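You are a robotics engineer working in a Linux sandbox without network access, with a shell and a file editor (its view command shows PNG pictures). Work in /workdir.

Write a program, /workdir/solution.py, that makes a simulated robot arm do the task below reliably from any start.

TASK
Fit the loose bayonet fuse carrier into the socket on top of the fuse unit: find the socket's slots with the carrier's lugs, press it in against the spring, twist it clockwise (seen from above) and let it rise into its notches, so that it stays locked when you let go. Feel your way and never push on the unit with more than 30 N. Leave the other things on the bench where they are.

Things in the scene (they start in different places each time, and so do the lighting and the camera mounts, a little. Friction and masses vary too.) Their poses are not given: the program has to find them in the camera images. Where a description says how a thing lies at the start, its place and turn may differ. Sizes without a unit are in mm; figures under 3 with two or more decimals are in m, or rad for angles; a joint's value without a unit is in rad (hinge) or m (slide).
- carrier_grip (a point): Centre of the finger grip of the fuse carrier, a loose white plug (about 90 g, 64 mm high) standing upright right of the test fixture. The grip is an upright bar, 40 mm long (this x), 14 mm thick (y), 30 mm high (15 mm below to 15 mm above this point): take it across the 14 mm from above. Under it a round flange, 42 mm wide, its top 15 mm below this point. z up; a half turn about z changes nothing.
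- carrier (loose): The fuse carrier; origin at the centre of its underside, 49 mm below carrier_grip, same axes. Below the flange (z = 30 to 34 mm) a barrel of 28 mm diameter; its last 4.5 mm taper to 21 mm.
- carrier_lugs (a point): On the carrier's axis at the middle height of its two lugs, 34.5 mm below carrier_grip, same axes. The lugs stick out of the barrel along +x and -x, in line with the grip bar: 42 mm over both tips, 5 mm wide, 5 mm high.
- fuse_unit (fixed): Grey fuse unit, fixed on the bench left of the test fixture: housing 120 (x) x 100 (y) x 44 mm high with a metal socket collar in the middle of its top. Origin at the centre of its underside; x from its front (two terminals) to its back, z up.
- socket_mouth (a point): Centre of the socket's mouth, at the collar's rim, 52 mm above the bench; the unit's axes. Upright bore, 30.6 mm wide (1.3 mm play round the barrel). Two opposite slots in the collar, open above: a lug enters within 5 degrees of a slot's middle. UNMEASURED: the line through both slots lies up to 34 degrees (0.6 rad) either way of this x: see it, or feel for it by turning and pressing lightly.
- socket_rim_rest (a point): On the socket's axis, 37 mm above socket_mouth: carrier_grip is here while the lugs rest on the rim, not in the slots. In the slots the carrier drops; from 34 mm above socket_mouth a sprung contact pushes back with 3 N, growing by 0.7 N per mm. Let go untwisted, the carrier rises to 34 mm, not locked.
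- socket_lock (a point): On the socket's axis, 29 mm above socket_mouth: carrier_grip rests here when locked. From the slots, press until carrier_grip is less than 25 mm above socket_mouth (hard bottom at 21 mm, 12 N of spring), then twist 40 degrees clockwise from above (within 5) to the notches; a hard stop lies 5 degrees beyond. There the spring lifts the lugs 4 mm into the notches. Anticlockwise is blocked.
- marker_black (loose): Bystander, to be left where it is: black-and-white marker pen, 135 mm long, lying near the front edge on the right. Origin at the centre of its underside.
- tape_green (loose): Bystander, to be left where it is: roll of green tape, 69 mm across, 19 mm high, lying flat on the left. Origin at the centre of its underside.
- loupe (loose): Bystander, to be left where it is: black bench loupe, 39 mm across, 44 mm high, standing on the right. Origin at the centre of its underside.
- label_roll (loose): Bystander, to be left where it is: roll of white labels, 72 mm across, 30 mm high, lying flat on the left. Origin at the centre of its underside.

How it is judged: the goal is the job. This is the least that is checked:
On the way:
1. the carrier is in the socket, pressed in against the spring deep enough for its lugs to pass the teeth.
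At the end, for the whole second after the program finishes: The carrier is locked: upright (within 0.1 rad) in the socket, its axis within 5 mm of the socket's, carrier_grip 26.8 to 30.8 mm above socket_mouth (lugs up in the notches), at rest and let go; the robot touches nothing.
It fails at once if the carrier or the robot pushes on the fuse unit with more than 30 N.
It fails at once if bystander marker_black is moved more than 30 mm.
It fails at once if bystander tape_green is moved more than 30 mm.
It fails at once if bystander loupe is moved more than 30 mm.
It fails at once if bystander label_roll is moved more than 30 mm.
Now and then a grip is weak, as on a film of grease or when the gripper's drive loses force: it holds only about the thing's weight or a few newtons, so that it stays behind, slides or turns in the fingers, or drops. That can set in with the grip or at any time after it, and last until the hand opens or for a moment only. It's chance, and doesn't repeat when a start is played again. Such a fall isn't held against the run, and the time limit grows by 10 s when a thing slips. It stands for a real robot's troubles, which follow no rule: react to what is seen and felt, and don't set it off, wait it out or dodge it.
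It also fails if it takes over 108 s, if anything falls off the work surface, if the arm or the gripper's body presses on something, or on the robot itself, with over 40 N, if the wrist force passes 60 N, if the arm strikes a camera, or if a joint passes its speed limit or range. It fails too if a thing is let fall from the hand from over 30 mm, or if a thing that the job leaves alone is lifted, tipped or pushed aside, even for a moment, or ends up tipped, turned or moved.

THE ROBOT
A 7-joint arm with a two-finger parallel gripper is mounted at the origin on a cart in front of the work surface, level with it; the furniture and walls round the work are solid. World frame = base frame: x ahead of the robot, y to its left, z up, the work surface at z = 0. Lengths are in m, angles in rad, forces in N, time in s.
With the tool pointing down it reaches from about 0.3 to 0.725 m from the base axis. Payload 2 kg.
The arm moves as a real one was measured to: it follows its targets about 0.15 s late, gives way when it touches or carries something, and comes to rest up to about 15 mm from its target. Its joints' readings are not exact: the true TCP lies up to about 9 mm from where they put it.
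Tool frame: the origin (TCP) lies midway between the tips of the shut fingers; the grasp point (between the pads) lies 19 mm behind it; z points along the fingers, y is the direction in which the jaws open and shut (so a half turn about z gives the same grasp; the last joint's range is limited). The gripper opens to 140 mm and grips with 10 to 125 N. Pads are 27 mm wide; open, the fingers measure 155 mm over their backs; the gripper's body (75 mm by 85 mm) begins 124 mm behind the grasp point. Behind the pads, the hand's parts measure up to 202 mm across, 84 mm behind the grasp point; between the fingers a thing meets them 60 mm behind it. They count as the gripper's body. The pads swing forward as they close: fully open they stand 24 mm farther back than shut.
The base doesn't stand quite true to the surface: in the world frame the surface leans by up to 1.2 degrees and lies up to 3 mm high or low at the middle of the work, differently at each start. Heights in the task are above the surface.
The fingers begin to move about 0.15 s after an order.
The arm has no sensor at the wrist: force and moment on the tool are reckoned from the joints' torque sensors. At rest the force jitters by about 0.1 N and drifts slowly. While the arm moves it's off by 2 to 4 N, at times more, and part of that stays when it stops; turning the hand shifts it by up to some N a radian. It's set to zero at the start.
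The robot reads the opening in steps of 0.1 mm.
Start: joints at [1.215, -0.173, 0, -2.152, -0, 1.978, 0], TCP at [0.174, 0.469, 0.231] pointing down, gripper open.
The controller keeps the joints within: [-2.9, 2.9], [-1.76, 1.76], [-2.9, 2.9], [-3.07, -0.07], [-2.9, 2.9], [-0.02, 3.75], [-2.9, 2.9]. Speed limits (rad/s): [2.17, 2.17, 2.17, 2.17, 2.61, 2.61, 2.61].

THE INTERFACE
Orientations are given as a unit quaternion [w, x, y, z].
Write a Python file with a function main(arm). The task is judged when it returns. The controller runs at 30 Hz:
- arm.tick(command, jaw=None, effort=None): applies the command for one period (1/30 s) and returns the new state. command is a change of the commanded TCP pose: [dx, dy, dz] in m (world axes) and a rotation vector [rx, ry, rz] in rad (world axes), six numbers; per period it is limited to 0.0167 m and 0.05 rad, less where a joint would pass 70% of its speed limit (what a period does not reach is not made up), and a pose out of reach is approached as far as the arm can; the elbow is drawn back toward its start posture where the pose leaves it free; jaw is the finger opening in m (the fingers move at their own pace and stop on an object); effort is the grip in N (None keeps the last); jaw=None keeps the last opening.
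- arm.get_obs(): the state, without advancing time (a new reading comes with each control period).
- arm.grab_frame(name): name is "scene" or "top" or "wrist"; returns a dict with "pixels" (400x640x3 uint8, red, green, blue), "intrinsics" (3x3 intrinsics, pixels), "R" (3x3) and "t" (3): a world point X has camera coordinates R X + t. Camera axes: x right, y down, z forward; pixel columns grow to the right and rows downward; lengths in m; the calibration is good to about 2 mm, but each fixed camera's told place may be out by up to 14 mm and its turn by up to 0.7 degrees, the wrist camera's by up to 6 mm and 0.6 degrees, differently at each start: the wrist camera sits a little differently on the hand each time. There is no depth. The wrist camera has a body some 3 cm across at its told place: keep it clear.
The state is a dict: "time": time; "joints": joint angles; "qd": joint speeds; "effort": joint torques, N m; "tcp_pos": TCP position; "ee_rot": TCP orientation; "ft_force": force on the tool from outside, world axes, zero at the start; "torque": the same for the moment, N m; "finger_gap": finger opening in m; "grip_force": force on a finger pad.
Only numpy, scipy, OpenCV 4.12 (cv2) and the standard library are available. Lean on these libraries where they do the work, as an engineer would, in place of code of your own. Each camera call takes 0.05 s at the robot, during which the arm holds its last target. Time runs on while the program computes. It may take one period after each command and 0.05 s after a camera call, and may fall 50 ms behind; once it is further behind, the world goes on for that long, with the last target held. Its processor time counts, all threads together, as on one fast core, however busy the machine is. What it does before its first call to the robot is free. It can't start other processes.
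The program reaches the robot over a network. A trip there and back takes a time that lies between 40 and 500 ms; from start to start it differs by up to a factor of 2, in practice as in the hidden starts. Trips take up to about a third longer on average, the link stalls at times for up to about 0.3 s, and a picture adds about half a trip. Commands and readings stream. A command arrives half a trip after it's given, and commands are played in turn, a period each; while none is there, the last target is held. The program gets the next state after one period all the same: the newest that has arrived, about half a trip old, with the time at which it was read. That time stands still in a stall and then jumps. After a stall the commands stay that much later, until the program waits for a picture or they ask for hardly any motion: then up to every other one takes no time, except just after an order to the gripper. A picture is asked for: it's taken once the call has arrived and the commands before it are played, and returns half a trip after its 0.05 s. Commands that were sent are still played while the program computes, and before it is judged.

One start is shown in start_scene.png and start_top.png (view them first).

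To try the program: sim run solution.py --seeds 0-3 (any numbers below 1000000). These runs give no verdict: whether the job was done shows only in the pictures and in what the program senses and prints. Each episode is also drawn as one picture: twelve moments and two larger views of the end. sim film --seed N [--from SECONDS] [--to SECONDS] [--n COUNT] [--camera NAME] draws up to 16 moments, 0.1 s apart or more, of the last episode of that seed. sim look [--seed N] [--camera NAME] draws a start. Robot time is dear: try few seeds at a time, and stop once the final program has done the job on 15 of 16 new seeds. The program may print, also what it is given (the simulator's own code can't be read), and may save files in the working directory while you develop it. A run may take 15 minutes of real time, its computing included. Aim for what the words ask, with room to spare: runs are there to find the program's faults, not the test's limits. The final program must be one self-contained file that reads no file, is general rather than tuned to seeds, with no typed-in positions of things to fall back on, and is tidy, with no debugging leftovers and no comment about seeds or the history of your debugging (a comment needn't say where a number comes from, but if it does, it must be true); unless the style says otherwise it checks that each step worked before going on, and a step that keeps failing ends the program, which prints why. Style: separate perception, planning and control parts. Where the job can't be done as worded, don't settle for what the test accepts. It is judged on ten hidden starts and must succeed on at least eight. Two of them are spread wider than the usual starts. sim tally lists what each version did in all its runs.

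View /workdir/start_scene.png

View /workdir/start_top.png

```bash
cd /workdir; ls -la; sim --help; sim run --help; sim look --help; sim film --help; nproc; python3 -V
```

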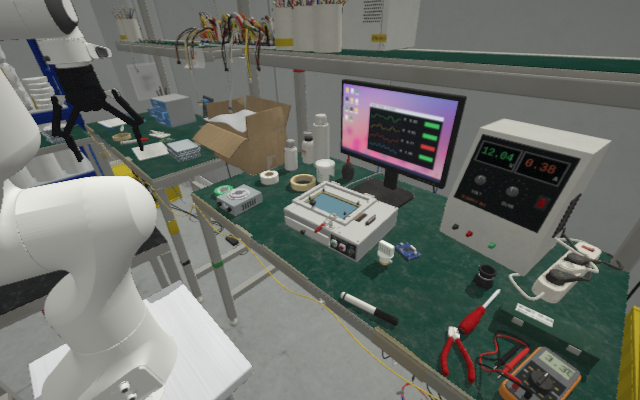

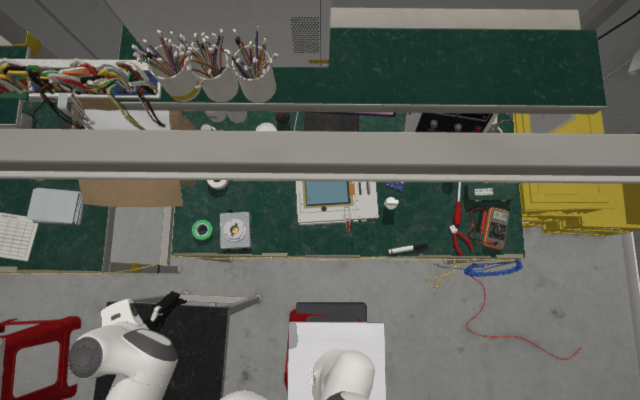

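```text
total 692
drwxr-xr-x  3 agent agent   4096 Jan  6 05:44 .
drwxr-xr-x 23 root  root    4096 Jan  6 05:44 ..
drwxr-xr-x  2 agent agent   4096 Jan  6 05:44 pics
-rw-r--r--  1 agent agent 373171 Jan  1  1970 start_scene.png
-rw-r--r--  1 agent agent 317343 Jan  1  1970 start_top.png
usage: sim [-h] {run,look,film,tally} ...

positional arguments:
  {run,look,film,tally}

options:
  -h, --help            show this help message and exit
usage: sim run [-h] [--seeds SEEDS] [--film] program

positional arguments:
  program

options:
  -h, --help     show this help message and exit
  --seeds SEEDS
  --film
usage: sim look [-h] [--seed SEED] [--camera CAMERA]

options:
  -h, --help       show this help message and exit
  --seed SEED
  --camera CAMERA
usage: sim film [-h] [--seed SEED] [--from START] [--to STOP] [--n N]
                [--camera CAMERA]

options:
  -h, --help       show this help message and exit
  --seed SEED
  --from START
  --to STOP
  --n N
  --camera CAMERA
4
Python 3.13.15
```

```bash
cd /workdir; for s in 0 1 2 3 4 5; do sim look --seed $s --camera top; done; sim look --seed 0 --camera wrist; sim look --seed 0; ls pics; sim tally
```

```text
picture: /workdir/pics/look_1.png
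picture: /workdir/pics/look_2.png
picture: /workdir/pics/look_3.png
picture: /workdir/pics/look_4.png
picture: /workdir/pics/look_5.png
picture: /workdir/pics/look_6.png
picture: /workdir/pics/look_7.png
picture: /workdir/pics/look_8.png
look_1.png
look_2.png
look_3.png
look_4.png
look_5.png
look_6.png
look_7.png
look_8.png
no runs yet
```

```bash
cd /workdir; python3 -c "
import cv2,numpy as np
ims=[cv2.imread(f'pics/look_{i}.png') for i in range(1,9)]
print([i.shape for i in ims])
c=[cv2.resize(i[150:290,150:550],None,fx=2,fy=2,interpolation=cv2.INTER_CUBIC) for i in ims[:6]]
cv2.imwrite('m.png',np.vstack([np.hstack(c[i:i+2]) for i in (0,2,4)]))
"
```

View /workdir/m.png

View /workdir/pics/look_7.png

```text
[(400, 640, 3), (400, 640, 3), (400, 640, 3), (400, 640, 3), (400, 640, 3), (400, 640, 3), (400, 640, 3), (400, 640, 3)]
```

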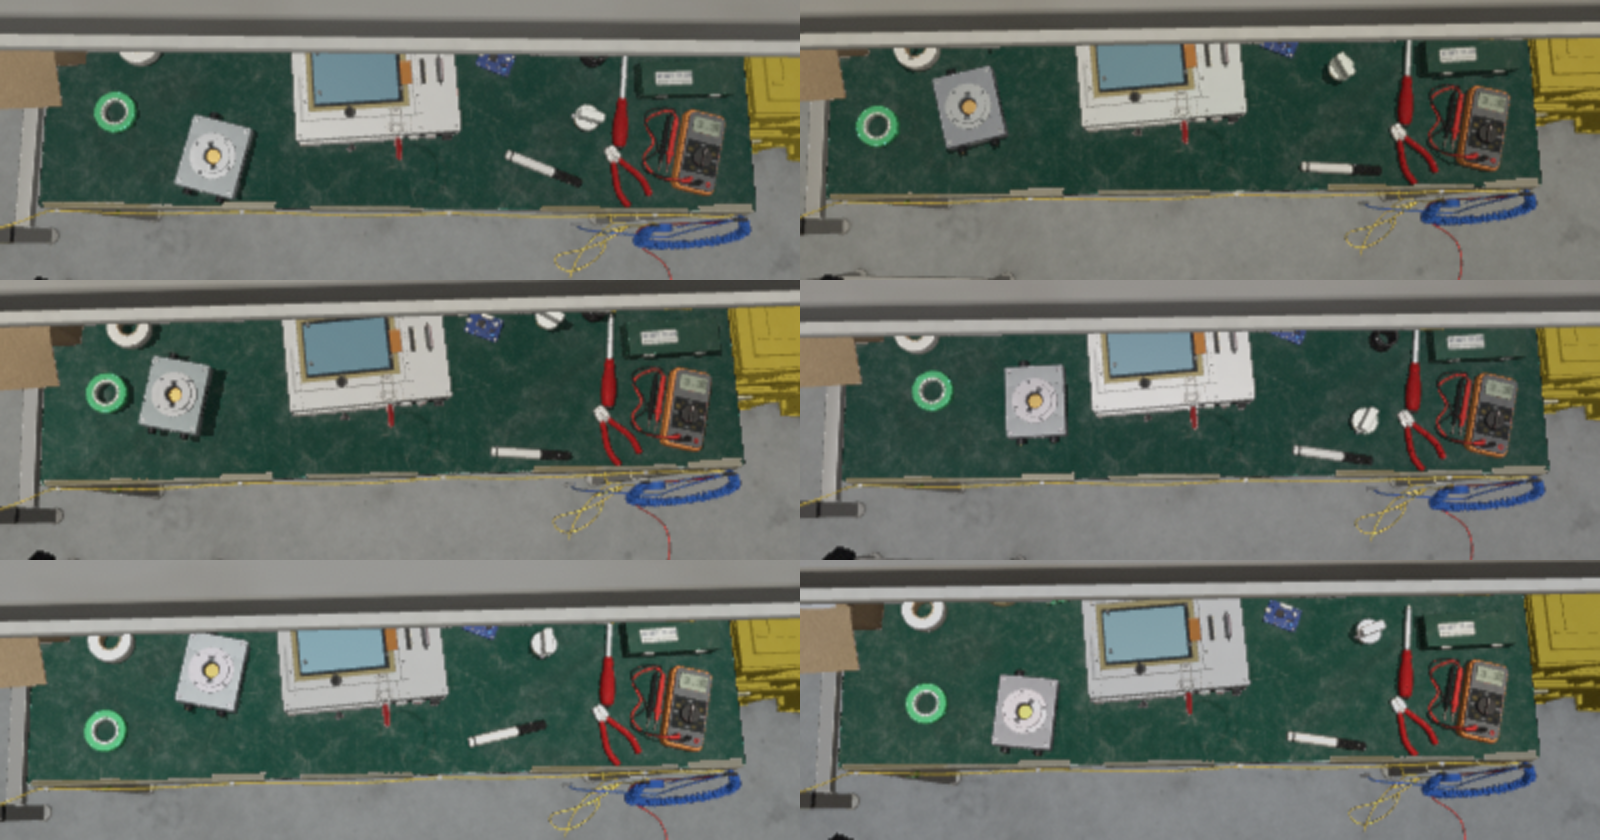

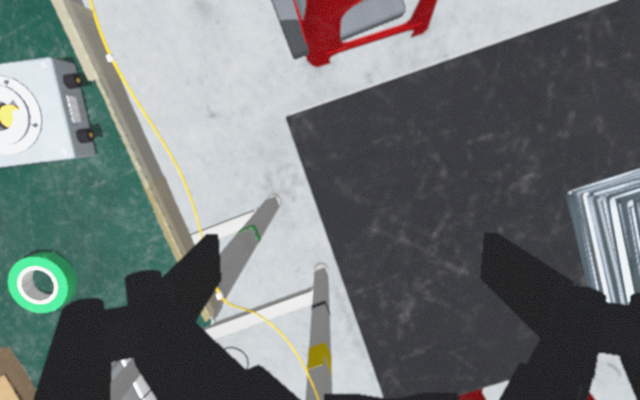

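```bash
cd /workdir; mkdir -p d; cat > probe0.py <<'E'
import numpy as np, pickle
np.set_printoptions(precision=4,suppress=True)
def main(arm):
    o=arm.get_obs(); print(o)
    F={}
    for n in ('scene','top','wrist'):
        f=arm.grab_frame(n); F[n]=f
        print(n,list(f.keys()),f['intrinsics'],f['R'],f['t'],-np.array(f['R']).T@f['t'],arm.get_obs()['time'])
    pickle.dump((o,F),open('d/p0.pkl','wb'))
E
sim run probe0.py --seeds 0
```

```text
seed 0: ran (2.24 s)
  peaks (forces smoothed over 0.04 s; joint_speed as a share of its limit): {'wrist_N': 0.03, 'joint_speed': 0.0}
  printed:
    {'time': 0.0, 'joints': array([ 1.215 , -0.174 ,  0.    , -2.1528, -0.    ,  1.9782,  0.    ]), 'qd': array([-0.0014, -0.0006, -0.0012,  0.0002,  0.0006,  0.0025,  0.0001]), 'effort': array([ -0.1138, -25.8464,  -0.3117,  23.9503,   0.6271,   2.5602,
             0.0584]), 'tcp_pos': array([0.174 , 0.4683, 0.231 ]), 'ee_rot': array([ 0.0002,  0.8211,  0.5708, -0.0002]), 'ft_force': array([0., 0., 0.]), 'torque': array([-0.0014, -0.0009, -0.0021]), 'grip_force': 0.0, 'finger_gap': 0.139986}
    scene ['pixels', 'intrinsics', 'R', 't'] [[289.5354   0.     317.2027]
     [  0.     289.5354 205.6807]
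     [  0.       0.       1.    ]] [[ 0.6859 -0.7265 -0.0429]
     [-0.4008 -0.328  -0.8554]
     [ 0.6074  0.6039 -0.5161]] [-0.3413  0.291   0.5586] [ 0.0114 -0.4898  0.5226] 0.2333
    top ['pixels', 'intrinsics', 'R', 't'] [[402.1994   0.     321.5206]
     [  0.     402.1994 198.5963]
     [  0.       0.       1.    ]] [[-0.0031 -1.     -0.0022]
     [-0.9842  0.0034 -0.1769]
     [ 0.1769  0.0016 -0.9842]] [0.0556 0.5601 1.3013] [0.3211 0.0516 1.38  ] 0.5417
    wrist ['pixels', 'intrinsics', 'R', 't'] [[389.8315   0.     324.1884]
     [  0.     389.8315 201.0157]
     [  0.       0.       1.    ]] [[-0.9374  0.3484  0.0005]
     [ 0.3409  0.9171  0.2066]
     [ 0.0715  0.1938 -0.9784]] [ 0.0121 -0.516   0.3553] [0.1619 0.4001 0.4542] 0.8583
1 run
```

```bash
cd /workdir; cat > t.py <<'E'
import pickle,numpy as np,cv2
o,F=pickle.load(open('d/p0.pkl','rb'))
def bp(f,u,v,z):
    R,t,K=f['R'],f['t'],f['intrinsics'];c=-R.T@t;d=R.T@np.linalg.solve(K,[u,v,1]);return c+d*(z-c[2])/d[2]
print(bp(F['top'],256.5,228,.04),bp(F['top'],444,208.5,.05))
for z in (.45,.5,.55):
  print(z,bp(F['top'],400,110,z),[bp(F['scene'],u,v,z) for u,v in ((600,75),(300,62))])
cv2.imwrite('m.png',np.vstack([cv2.resize(F[n]['pixels'][...,::-1],None,fx=2,fy=2,interpolation=cv2.INTER_CUBIC) for n in ('scene','top')]))
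E
python3 t.py
```

View /workdir/m.png

```text
[0.46292815 0.27141092 0.04      ] [ 0.52518231 -0.3555628   0.05      ]
0.45 [ 0.7077684  -0.13944855  0.45      ] [array([ 0.62707958, -0.47192783,  0.45      ]), array([0.63518348, 0.17002159, 0.45      ])]
0.5 [ 0.68698197 -0.12917561  0.5       ] [array([ 0.20290908, -0.4842484 ,  0.5       ]), array([ 0.20542976, -0.28457302,  0.5       ])]
0.55 [ 0.66619554 -0.11890267  0.55      ] [array([-0.22126141, -0.49656897,  0.55      ]), array([-0.22432395, -0.73916762,  0.55      ])]
```

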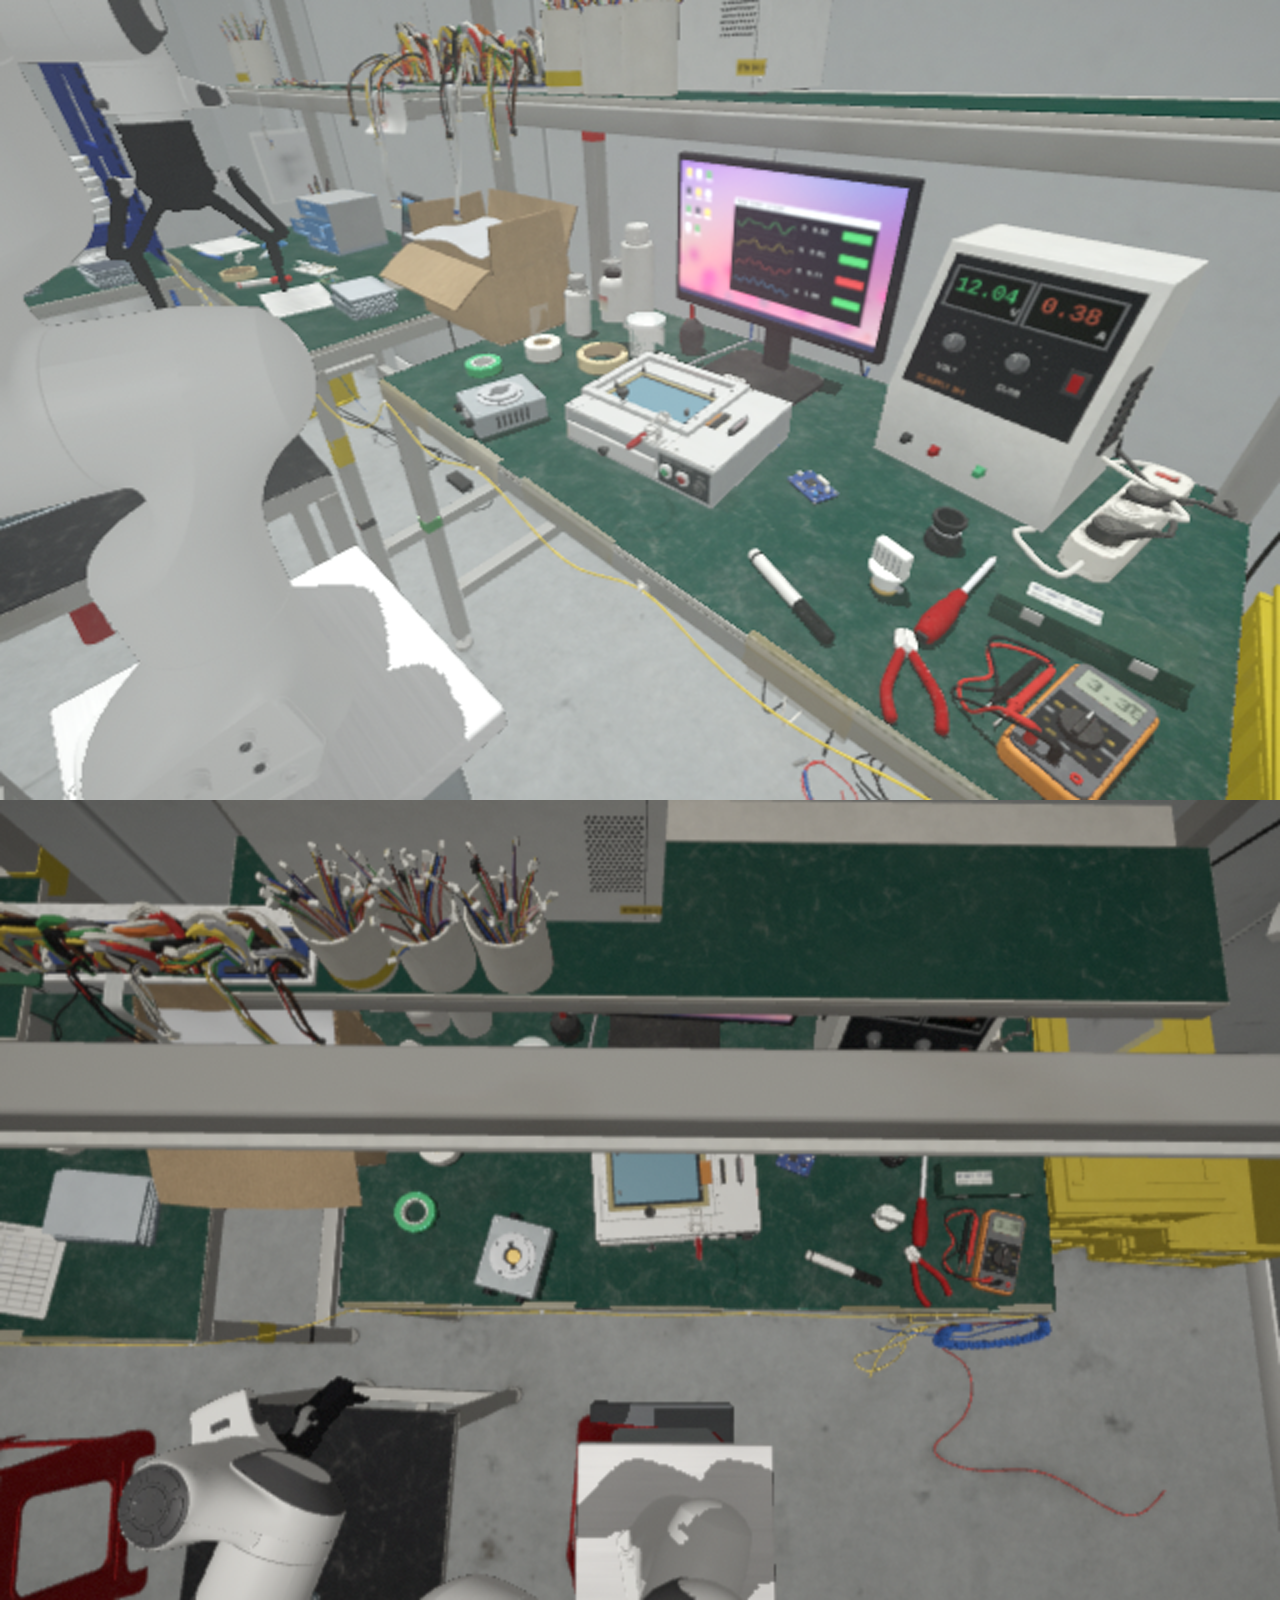

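```bash
cd /workdir; cat > plib.py <<'E'
import numpy as np, pickle
from scipy.spatial.transform import Rotation as Rot
np.set_printoptions(precision=4,suppress=True,linewidth=160)
def rq(q): return Rot.from_quat([q[1],q[2],q[3],q[0]])
def down(yaw): return Rot.from_euler('z',yaw)*Rot.from_euler('x',np.pi)
class A:
    def __init__(s,arm):
        s.arm=arm; s.o=arm.get_obs(); s.p=s.o['tcp_pos'].copy(); s.r=rq(s.o['ee_rot']); s.log=[]; s.fr=[]
    def tick(s,p,r,**k):
        s.o=s.arm.tick(np.r_[p-s.p,(r*s.r.inv()).as_rotvec()],**k); s.p=np.array(p); s.r=r
        s.log.append((s.p.copy(),r.as_quat(),s.o))
    def wait(s,t,**k):
        for i in range(int(t*30)): s.tick(s.p,s.r,**k)
    def move(s,p,yaw,v=.25,w=.8,**k):
        p=np.array(p,float);p0=s.p.copy();r0=s.r;rv=(down(yaw)*r0.inv()).as_rotvec()
        n=int(30*max(.4,1.5*np.linalg.norm(p-p0)/v,1.5*np.linalg.norm(rv)/w))
        for i in range(1,n+1):
            u=i/n;u=u*u*(3-2*u);s.tick(p0+(p-p0)*u,Rot.from_rotvec(rv*u)*r0,**k)
    def snap(s,n='wrist'):
        f=s.arm.grab_frame(n); s.wait(.1); s.fr.append((f,s.o))
        print(len(s.fr)-1,round(s.o['time'],2),s.p,'err',(s.o['tcp_pos']-s.p)*1000,np.degrees((rq(s.o['ee_rot'])*s.r.inv()).as_rotvec()),s.o['ft_force'],s.o['finger_gap'])
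    def save(s,n): pickle.dump((s.log,s.fr),open(n,'wb'))
E
cat plib.py > probe1.py; cat >> probe1.py <<'E'
def main(arm):
    a=A(arm)
    U=np.array([.463,.271,0]);C=np.array([.525,-.3555,0]);Z=np.array([0,0,1.])
    a.move(U+Z*.17,0);a.wait(1);a.snap()
    a.move(U+Z*.10+[.01,0,0],0);a.wait(1);a.snap()
    a.move(U+Z*.10+[.068,0,0],0);a.wait(1);a.snap()
    a.move(U+Z*.10,1.2);a.wait(1);a.snap()
    a.move(U+Z*.10,-1.2);a.wait(1,jaw=.0);a.wait(1);a.snap()
    a.move(U+Z*.19,0,jaw=.06);
    a.move(C+Z*.17,0);a.wait(1);a.snap()
    a.move(C+Z*.10,0);a.wait(1);a.snap()
    a.move(C+Z*.10,-1.2);a.wait(1);a.snap()
    for d in ([.001,0,0],[.002,0,0],[.004,0,0],[-.001,0,0],[-.002,0,0],[-.004,0,0],[0,0,-.002],[0,0,-.004],[0,.002,0],[0,.004,0]):
        a.move(a.p+d,-1.2);a.wait(.8);print(d,(a.o['tcp_pos']-a.p)*1000,a.o['ft_force'])
    a.save('d/p1.pkl')
E
sim run probe1.py --seeds 0; python3 -c "
import pickle,cv2,numpy as np
log,fr=pickle.load(open('d/p1.pkl','rb'))
c=[f['pixels'][...,::-1] for f,o in fr]
cv2.imwrite('m.png',np.vstack([np.hstack(c[i:i+2]) for i in (0,2,4,6)]))
"; python3 -c "import matplotlib"
```

View /workdir/m.png

```text
seed 0: ran (44.9 s)
  peaks (forces smoothed over 0.04 s; joint_speed as a share of its limit): {'wrist_N': 3.12, 'joint_speed': 0.31}
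  printed:
    0 3.61 [0.463 0.271 0.17 ] err [-4.6976 -6.1838  0.1418] [-0.9121  0.2977  0.9003] [ 2.8523 -3.2026 -1.2844] 0.139986
    1 5.42 [0.473 0.271 0.1  ] err [ 0.3523 -4.3359 -3.2102] [-1.2789  0.2261  0.0428] [ 1.7654 -4.2701 -1.2798] 0.139986
    2 7.27 [0.531 0.271 0.1  ] err [ 3.7247 -2.2241 -2.1089] [-0.4947 -1.1883 -0.4145] [ 2.9676 -3.0345 -0.5856] 0.139986
    3 10.93 [0.463 0.271 0.1  ] err [-2.0217  0.3732 -2.9474] [-0.5658  1.4305 -1.039 ] [ 0.8512 -0.9111  0.0115] 0.139986
    4 17.91 [0.463 0.271 0.1  ] err [-1.3419 -1.7092 -3.3171] [-0.7988  1.3479  0.6686] [ 1.4327 -7.1317 -0.8427] 0.0
    5 25.52 [ 0.525  -0.3555  0.17  ] err [ 3.1696  1.3907 -1.5958] [-0.2958 -0.9967 -0.5174] [ 2.0054 -3.8553 -0.0833] 0.059994
    6 27.53 [ 0.525  -0.3555  0.1   ] err [-0.1254  4.3012 -3.641 ] [ 0.8853  0.4493 -0.2519] [ 2.331  -4.217  -0.9984] 0.059994
    7 31.41 [ 0.525  -0.3555  0.1   ] err [-0.478   3.9765 -3.8396] [0.8791 0.4803 0.4384] [ 1.6913 -7.8563  0.1168] 0.059994
    [0.001, 0, 0] [-1.0297  4.5483 -4.0682] [ 1.5996 -8.1742  0.2792]
    [0.002, 0, 0] [-1.39    4.8468 -3.2256] [ 1.2392 -7.7085 -0.1195]
    [0.004, 0, 0] [-2.2631  5.4701 -1.3118] [ 1.1055 -7.6611  0.211 ]
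    [-0.001, 0, 0] [-1.5376  5.1356 -1.3881] [ 1.0008 -7.5316  0.7893]
    [-0.002, 0, 0] [-0.2032  4.1768 -1.4279] [ 1.547  -7.4387  0.8506]
    [-0.004, 0, 0] [ 1.8066  2.749  -2.2028] [ 2.2225 -7.8254  0.4817]
    [0, 0, -0.002] [ 0.5521  3.6035 -1.5529] [ 1.9373 -7.4183  0.5499]
    [0, 0, -0.004] [-2.0267  5.3442 -0.2882] [ 1.669  -7.014   1.0599]
    [0, 0.002, 0] [-1.5032  5.0942 -0.7617] [ 1.3316 -6.9135  0.2984]
    [0, 0.004, 0] [-0.7538  4.6504 -2.0313] [ 1.0903 -7.6835  0.1806]
seed 0 drawn, picture: /workdir/pics/film_2_0.png
1 run
Traceback (most recent call last):
  File "<string>", line 1, in <module>
    import matplotlib
ModuleNotFoundError: No module named 'matplotlib'
```

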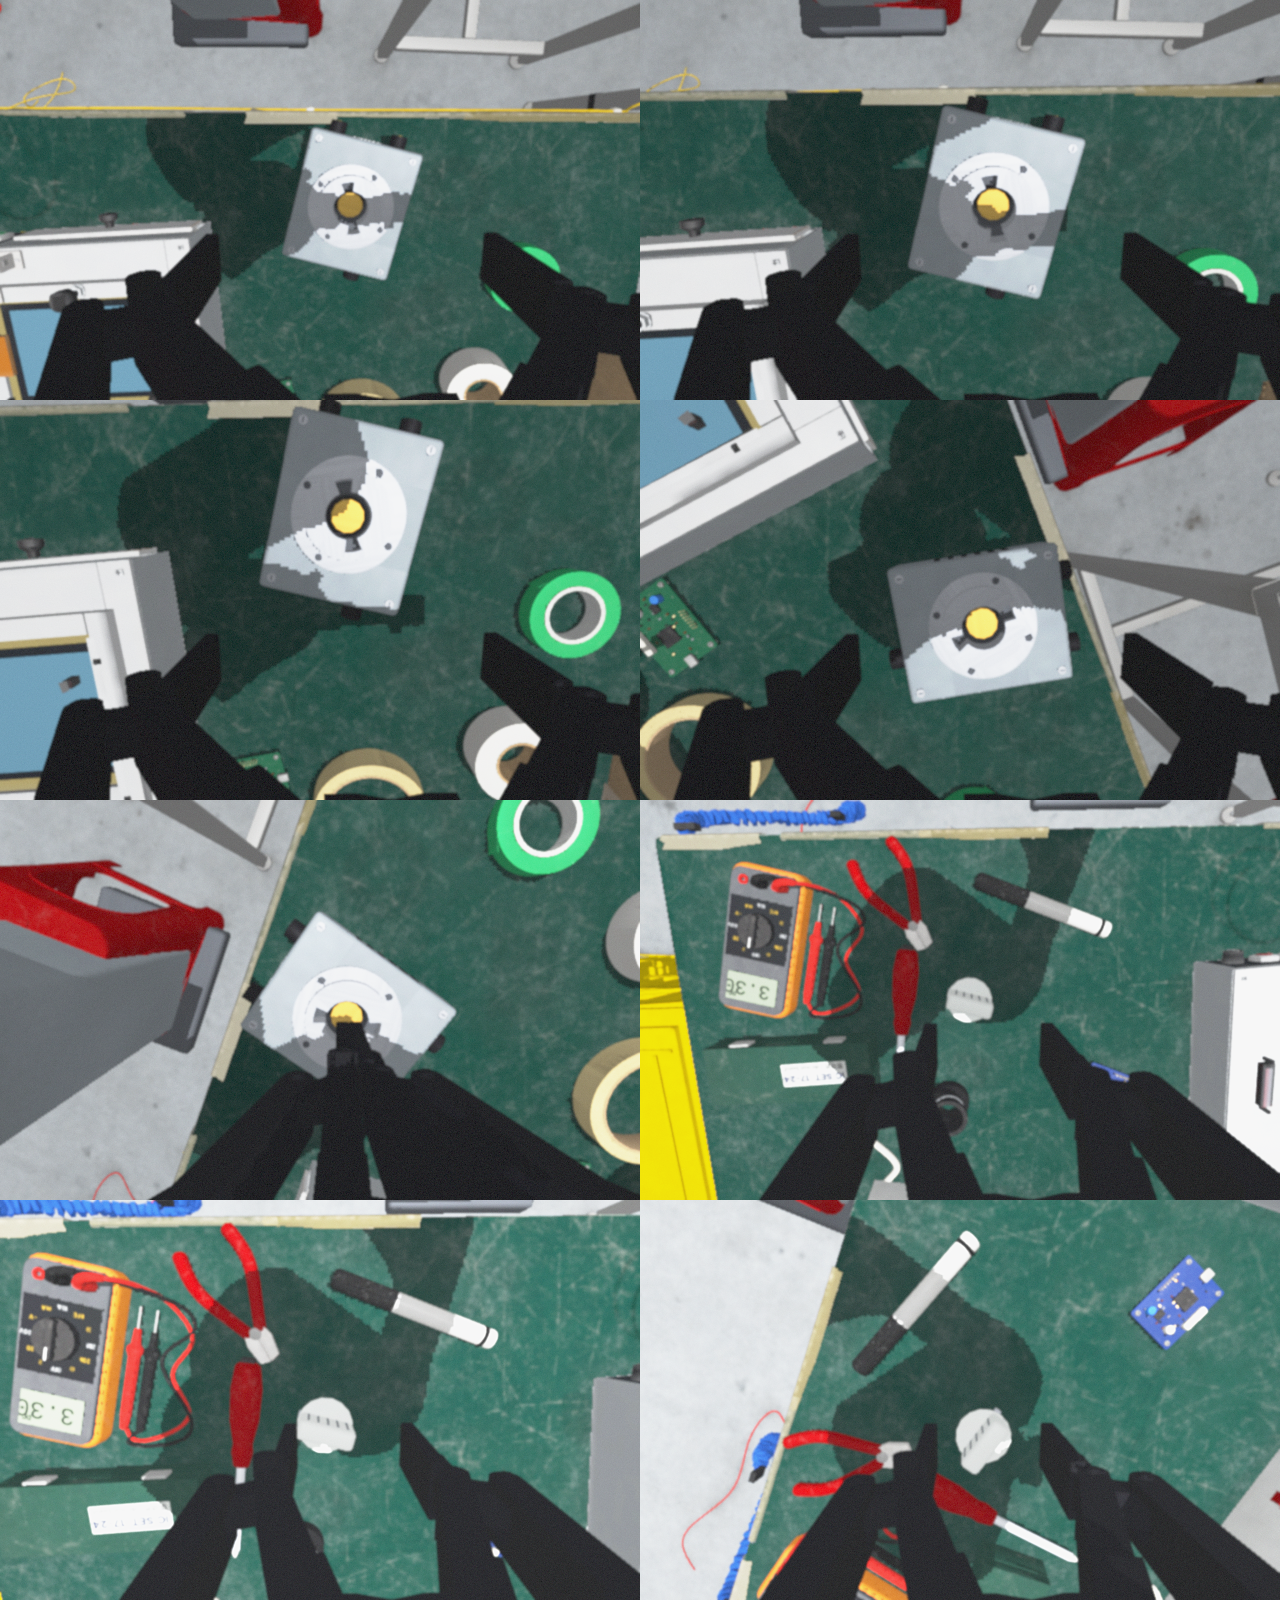

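```bash
cd /workdir; cat > t.py <<'E'
import pickle,cv2,numpy as np
log,fr=pickle.load(open('d/p1.pkl','rb'))
c=[f['pixels'][...,::-1] for f,o in fr]
def cr(i,u,v,h): return cv2.resize(c[i][v-h:v+h,u-h:u+h],(520,520),interpolation=cv2.INTER_CUBIC)
cv2.imwrite('m.png',np.vstack([np.hstack([cr(1,353,205,65),cr(2,348,116,65),cr(3,342,223,65)]),np.hstack([cr(5,330,200,45),cr(6,326,226,45),cr(7,343,240,45)])]))
E
python3 t.py
```

View /workdir/m.png

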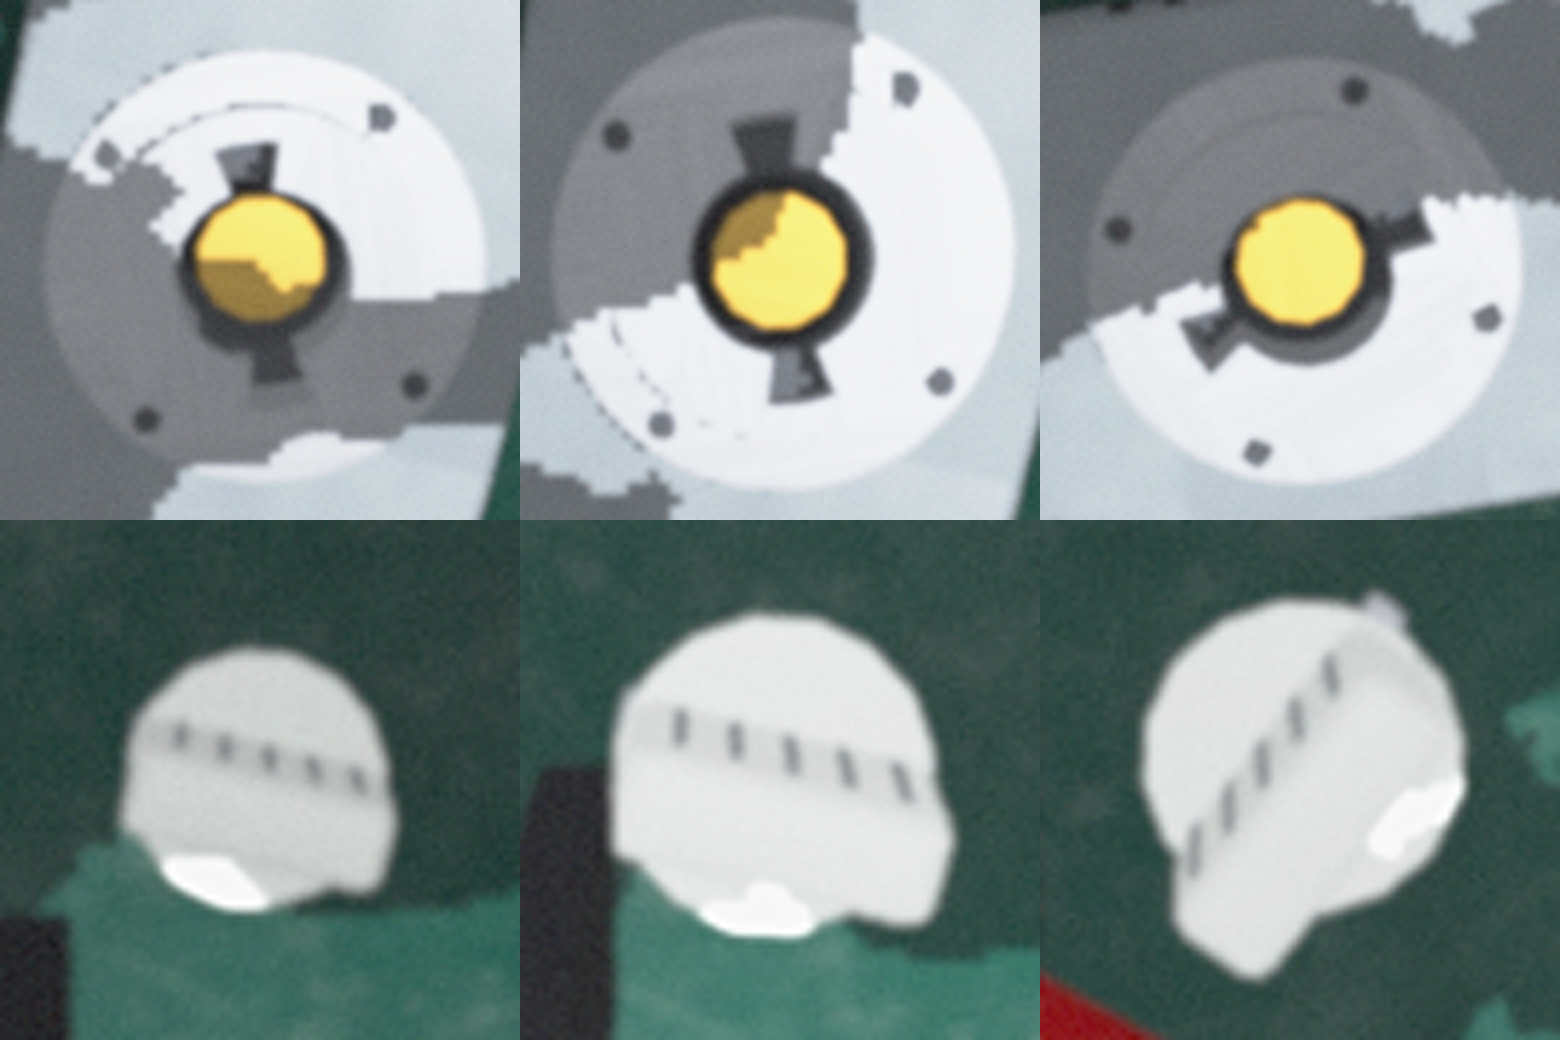

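```bash
cd /workdir; cat > t.py <<'E'
from plib import *
import cv2
log,fr=pickle.load(open('d/p1.pkl','rb'))
for f,o in fr:
    R,t=f['R'],f['t'];c=-R.T@t;H=rq(o['ee_rot']).as_matrix()
    print(H.T@(c-o['tcp_pos'])*1000,np.degrees(Rot.from_matrix(H.T@R.T).as_rotvec()),f['intrinsics'][0])
def bp(f,u,v,z):
    R,t,K=f['R'],f['t'],f['intrinsics'];c=-R.T@t;d=R.T@np.linalg.solve(K,[u,v,1]);return c+d*(z-c[2])/d[2]
for i,u,v in ((1,288+265/4,140+268/4),(2,283+263/4,51+260/4),(3,277+267/4,158+278/4)):
    print(bp(fr[i][0],u,v,.052))
for i in range(0,200,4):
    p,q,o=log[i];print(i,round(o['time'],3),p,(o['tcp_pos']-p)*1000,o['ft_force'])
c=[f['pixels'][...,::-1] for f,o in fr]
g=lambda im:cv2.resize((255*(im/255.)**.5).astype('u1'),None,fx=4,fy=4,interpolation=cv2.INTER_CUBIC)
cv2.imwrite('m.png',np.vstack([g(c[i][205:305,160:540]) for i in (2,4,6)]))
E
python3 t.py
```

View /workdir/m.png

```text
[ -68.2553   12.2851 -223.2005] [ -9.3465   9.4095 -89.6505] [389.8315   0.     324.1884]
[ -68.2319   12.3271 -223.2362] [ -9.4025   9.4013 -89.6453] [389.8315   0.     324.1884]
[ -68.2554   12.2803 -223.2388] [ -9.4222   9.3947 -89.6536] [389.8315   0.     324.1884]
[ -68.2147   12.347  -223.2178] [ -9.3628   9.4068 -89.6364] [389.8315   0.     324.1884]
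[ -68.2127   12.3531 -223.216 ] [ -9.3623   9.4071 -89.6408] [389.8315   0.     324.1884]
[ -68.341    12.1468 -223.5057] [ -9.4117   9.1797 -89.6564] [389.8315   0.     324.1884]
[ -68.2584   12.3492 -223.3003] [ -9.3782   9.3927 -89.5935] [389.8315   0.     324.1884]
[ -68.3386   12.1794 -223.3438] [ -9.41     9.4215 -89.6597] [389.8315   0.     324.1884]
[0.4661 0.2745 0.052 ]
[0.4659 0.273  0.052 ]
[0.4612 0.2789 0.052 ]
0 0.0 [0.1742 0.4681 0.2309] [-0.1857  0.1267  0.0392] [0. 0. 0.]
4 0.083 [0.1785 0.4652 0.23  ] [-4.456   3.0427  0.9395] [-0.0843 -0.1756  0.0902]
8 0.208 [0.1879 0.4588 0.2281] [-13.8441   9.4523   2.9206] [-0.0068 -0.0222  0.0387]
12 0.342 [0.2017 0.4494 0.2251] [-26.6915  18.323    5.6302] [-1.3916 -0.0995  0.2523]
16 0.483 [0.2192 0.4374 0.2214] [-37.1826  25.659    7.3426] [-1.3171  0.3946 -1.0711]
20 0.608 [0.2397 0.4235 0.2171] [-47.6152  32.8515   8.9214] [-1.0603  0.7411 -0.3995]
24 0.75 [0.2625 0.4079 0.2123] [-55.0784  37.3743   9.5339] [-0.9275  1.8479 -0.5344]
28 0.883 [0.2869 0.3912 0.2072] [-61.1209  39.9508  10.1905] [-1.0612  0.5865  0.1958]
32 1.017 [0.3121 0.374  0.2018] [-64.7699  41.5139  11.1906] [ 0.048   0.7936 -0.5388]
36 1.15 [0.3376 0.3566 0.1965] [-66.6878  42.2885  11.8293] [ 0.5004  0.4334 -0.915 ]
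40 1.283 [0.3625 0.3396 0.1912] [-67.3741  41.4918  12.5011] [0.2703 0.0269 0.5923]
44 1.4 [0.3862 0.3234 0.1862] [-69.9949  41.4167  14.2889] [ 1.0326  1.3772 -1.4949]
48 1.55 [0.4079 0.3086 0.1816] [-65.1443  35.8346  14.9789] [ 0.9823 -0.6264 -0.0644]
52 1.675 [0.427  0.2956 0.1776] [-62.6404  32.876   13.4623] [ 1.4327 -0.0513 -0.6482]
56 1.817 [0.4428 0.2848 0.1743] [-55.0631  26.4155  10.0346] [ 2.5422 -1.7976 -0.8057]
60 1.95 [0.4544 0.2768 0.1718] [-45.8011  20.1713   8.2718] [ 2.8585 -0.8339 -0.8717]
64 2.083 [0.4614 0.2721 0.1703] [-34.4887  12.4672   6.2231] [ 1.7432 -2.1689 -0.9636]
68 2.217 [0.463 0.271 0.17 ] [-21.6195   3.554    3.4296] [ 1.253  -1.9816 -1.0597]
72 2.35 [0.463 0.271 0.17 ] [-11.4307  -3.3798   1.1124] [ 2.3104 -2.8805 -1.2545]
76 2.467 [0.463 0.271 0.17 ] [-6.2733 -6.607  -0.0091] [ 2.2112 -2.5708 -0.8632]
80 2.617 [0.463 0.271 0.17 ] [-4.656  -6.7802 -0.2179] [ 2.4936 -3.0022 -0.9846]
84 2.75 [0.463 0.271 0.17 ] [-5.0368 -5.6937  0.0024] [ 2.4049 -3.5358 -1.0689]
88 2.883 [0.463 0.271 0.17 ] [-5.0284 -5.6768  0.0326] [ 2.7391 -3.6289 -1.2029]
92 3.017 [0.463 0.271 0.17 ] [-4.8182 -6.0297  0.0562] [ 2.8588 -3.5116 -1.0862]
96 3.15 [0.463 0.271 0.17 ] [-4.7765 -6.0864  0.0797] [ 3.2243 -3.3492 -1.5239]
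100 3.608 [0.463 0.271 0.17 ] [-4.6976 -6.1838  0.1418] [ 2.8523 -3.2026 -1.2844]
104 3.75 [0.4656 0.271  0.1519] [-7.277  -6.2081 18.289 ] [ 3.0071 -3.2101 -1.4165]
108 3.883 [0.4704 0.271  0.1181] [-12.1153  -6.1638  51.997 ] [ 2.9502 -3.3706 -1.2016]
112 4.017 [0.473 0.271 0.1  ] [-14.2239  -6.541   66.5653] [ 2.2581 -2.2386  2.5237]
116 4.142 [0.473 0.271 0.1  ] [-11.6608  -7.4109  43.8332] [ 2.9509 -2.977   2.5134]
120 4.283 [0.473 0.271 0.1  ] [-8.0241 -9.1471  5.2504] [ 3.1703 -3.496  -2.7874]
124 4.417 [0.473 0.271 0.1  ] [-4.4206 -8.5777 -9.4587] [ 2.1231 -3.368  -3.1957]
128 4.542 [0.473 0.271 0.1  ] [-1.0307 -6.1317 -5.7191] [ 2.1921 -3.8789 -0.7473]
132 4.683 [0.473 0.271 0.1  ] [ 0.7148 -4.8209 -3.0256] [ 1.4235 -4.1018 -1.1025]
136 4.817 [0.473 0.271 0.1  ] [ 0.6548 -4.7413 -3.0585] [ 1.6167 -4.0385 -1.8299]
140 4.933 [0.473 0.271 0.1  ] [ 0.5765 -4.6354 -3.0957] [ 1.8413 -3.8195 -1.428 ]
144 5.408 [0.473 0.271 0.1  ] [ 0.3511 -4.3341 -3.2084] [ 1.7746 -4.0719 -1.154 ]
148 5.533 [0.4821 0.271  0.1   ] [-8.7142 -4.3349 -3.2158] [ 1.8364 -4.2569 -1.4319]
152 5.667 [0.5092 0.271  0.1   ] [-35.8607  -4.2887  -3.2163] [ 1.8614 -4.2417 -1.135 ]
156 5.808 [0.5299 0.271  0.1   ] [-55.7321  -4.5702  -2.7821] [ 0.7301 -2.9819 -2.4524]
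160 5.942 [0.531 0.271 0.1  ] [-42.899   -5.815    2.9186] [ 0.5085 -4.0172 -1.3175]
164 6.075 [0.531 0.271 0.1  ] [-13.9944  -7.2467   7.0494] [ 2.4348 -2.6018  0.0591]
168 6.208 [0.531 0.271 0.1  ] [ 3.4257 -7.4528  1.5825] [ 4.3874 -4.2578 -0.1241]
172 6.333 [0.531 0.271 0.1  ] [ 4.7448 -4.8554 -3.392 ] [ 3.7834 -3.3649 -0.75  ]
176 6.475 [0.531 0.271 0.1  ] [ 3.8089 -2.392  -2.5949] [ 3.571  -3.3559 -0.1081]
180 6.608 [0.531 0.271 0.1  ] [ 4.1638 -2.518  -1.8754] [ 3.3561 -3.5795 -0.6291]
184 6.742 [0.531 0.271 0.1  ] [ 4.1635 -2.9249 -1.9504] [ 3.2532 -3.1129 -0.6021]
188 7.183 [0.531 0.271 0.1  ] [ 3.7265 -2.2214 -2.1002] [ 2.9828 -3.0119 -0.4644]
192 7.333 [0.5308 0.271  0.1   ] [ 3.8994 -2.2201 -2.113 ] [ 3.0999 -3.0261 -0.648 ]
196 7.467 [0.5295 0.271  0.1   ] [ 5.2297 -2.1646 -2.1183] [ 3.2923 -3.3533 -0.5885]
```

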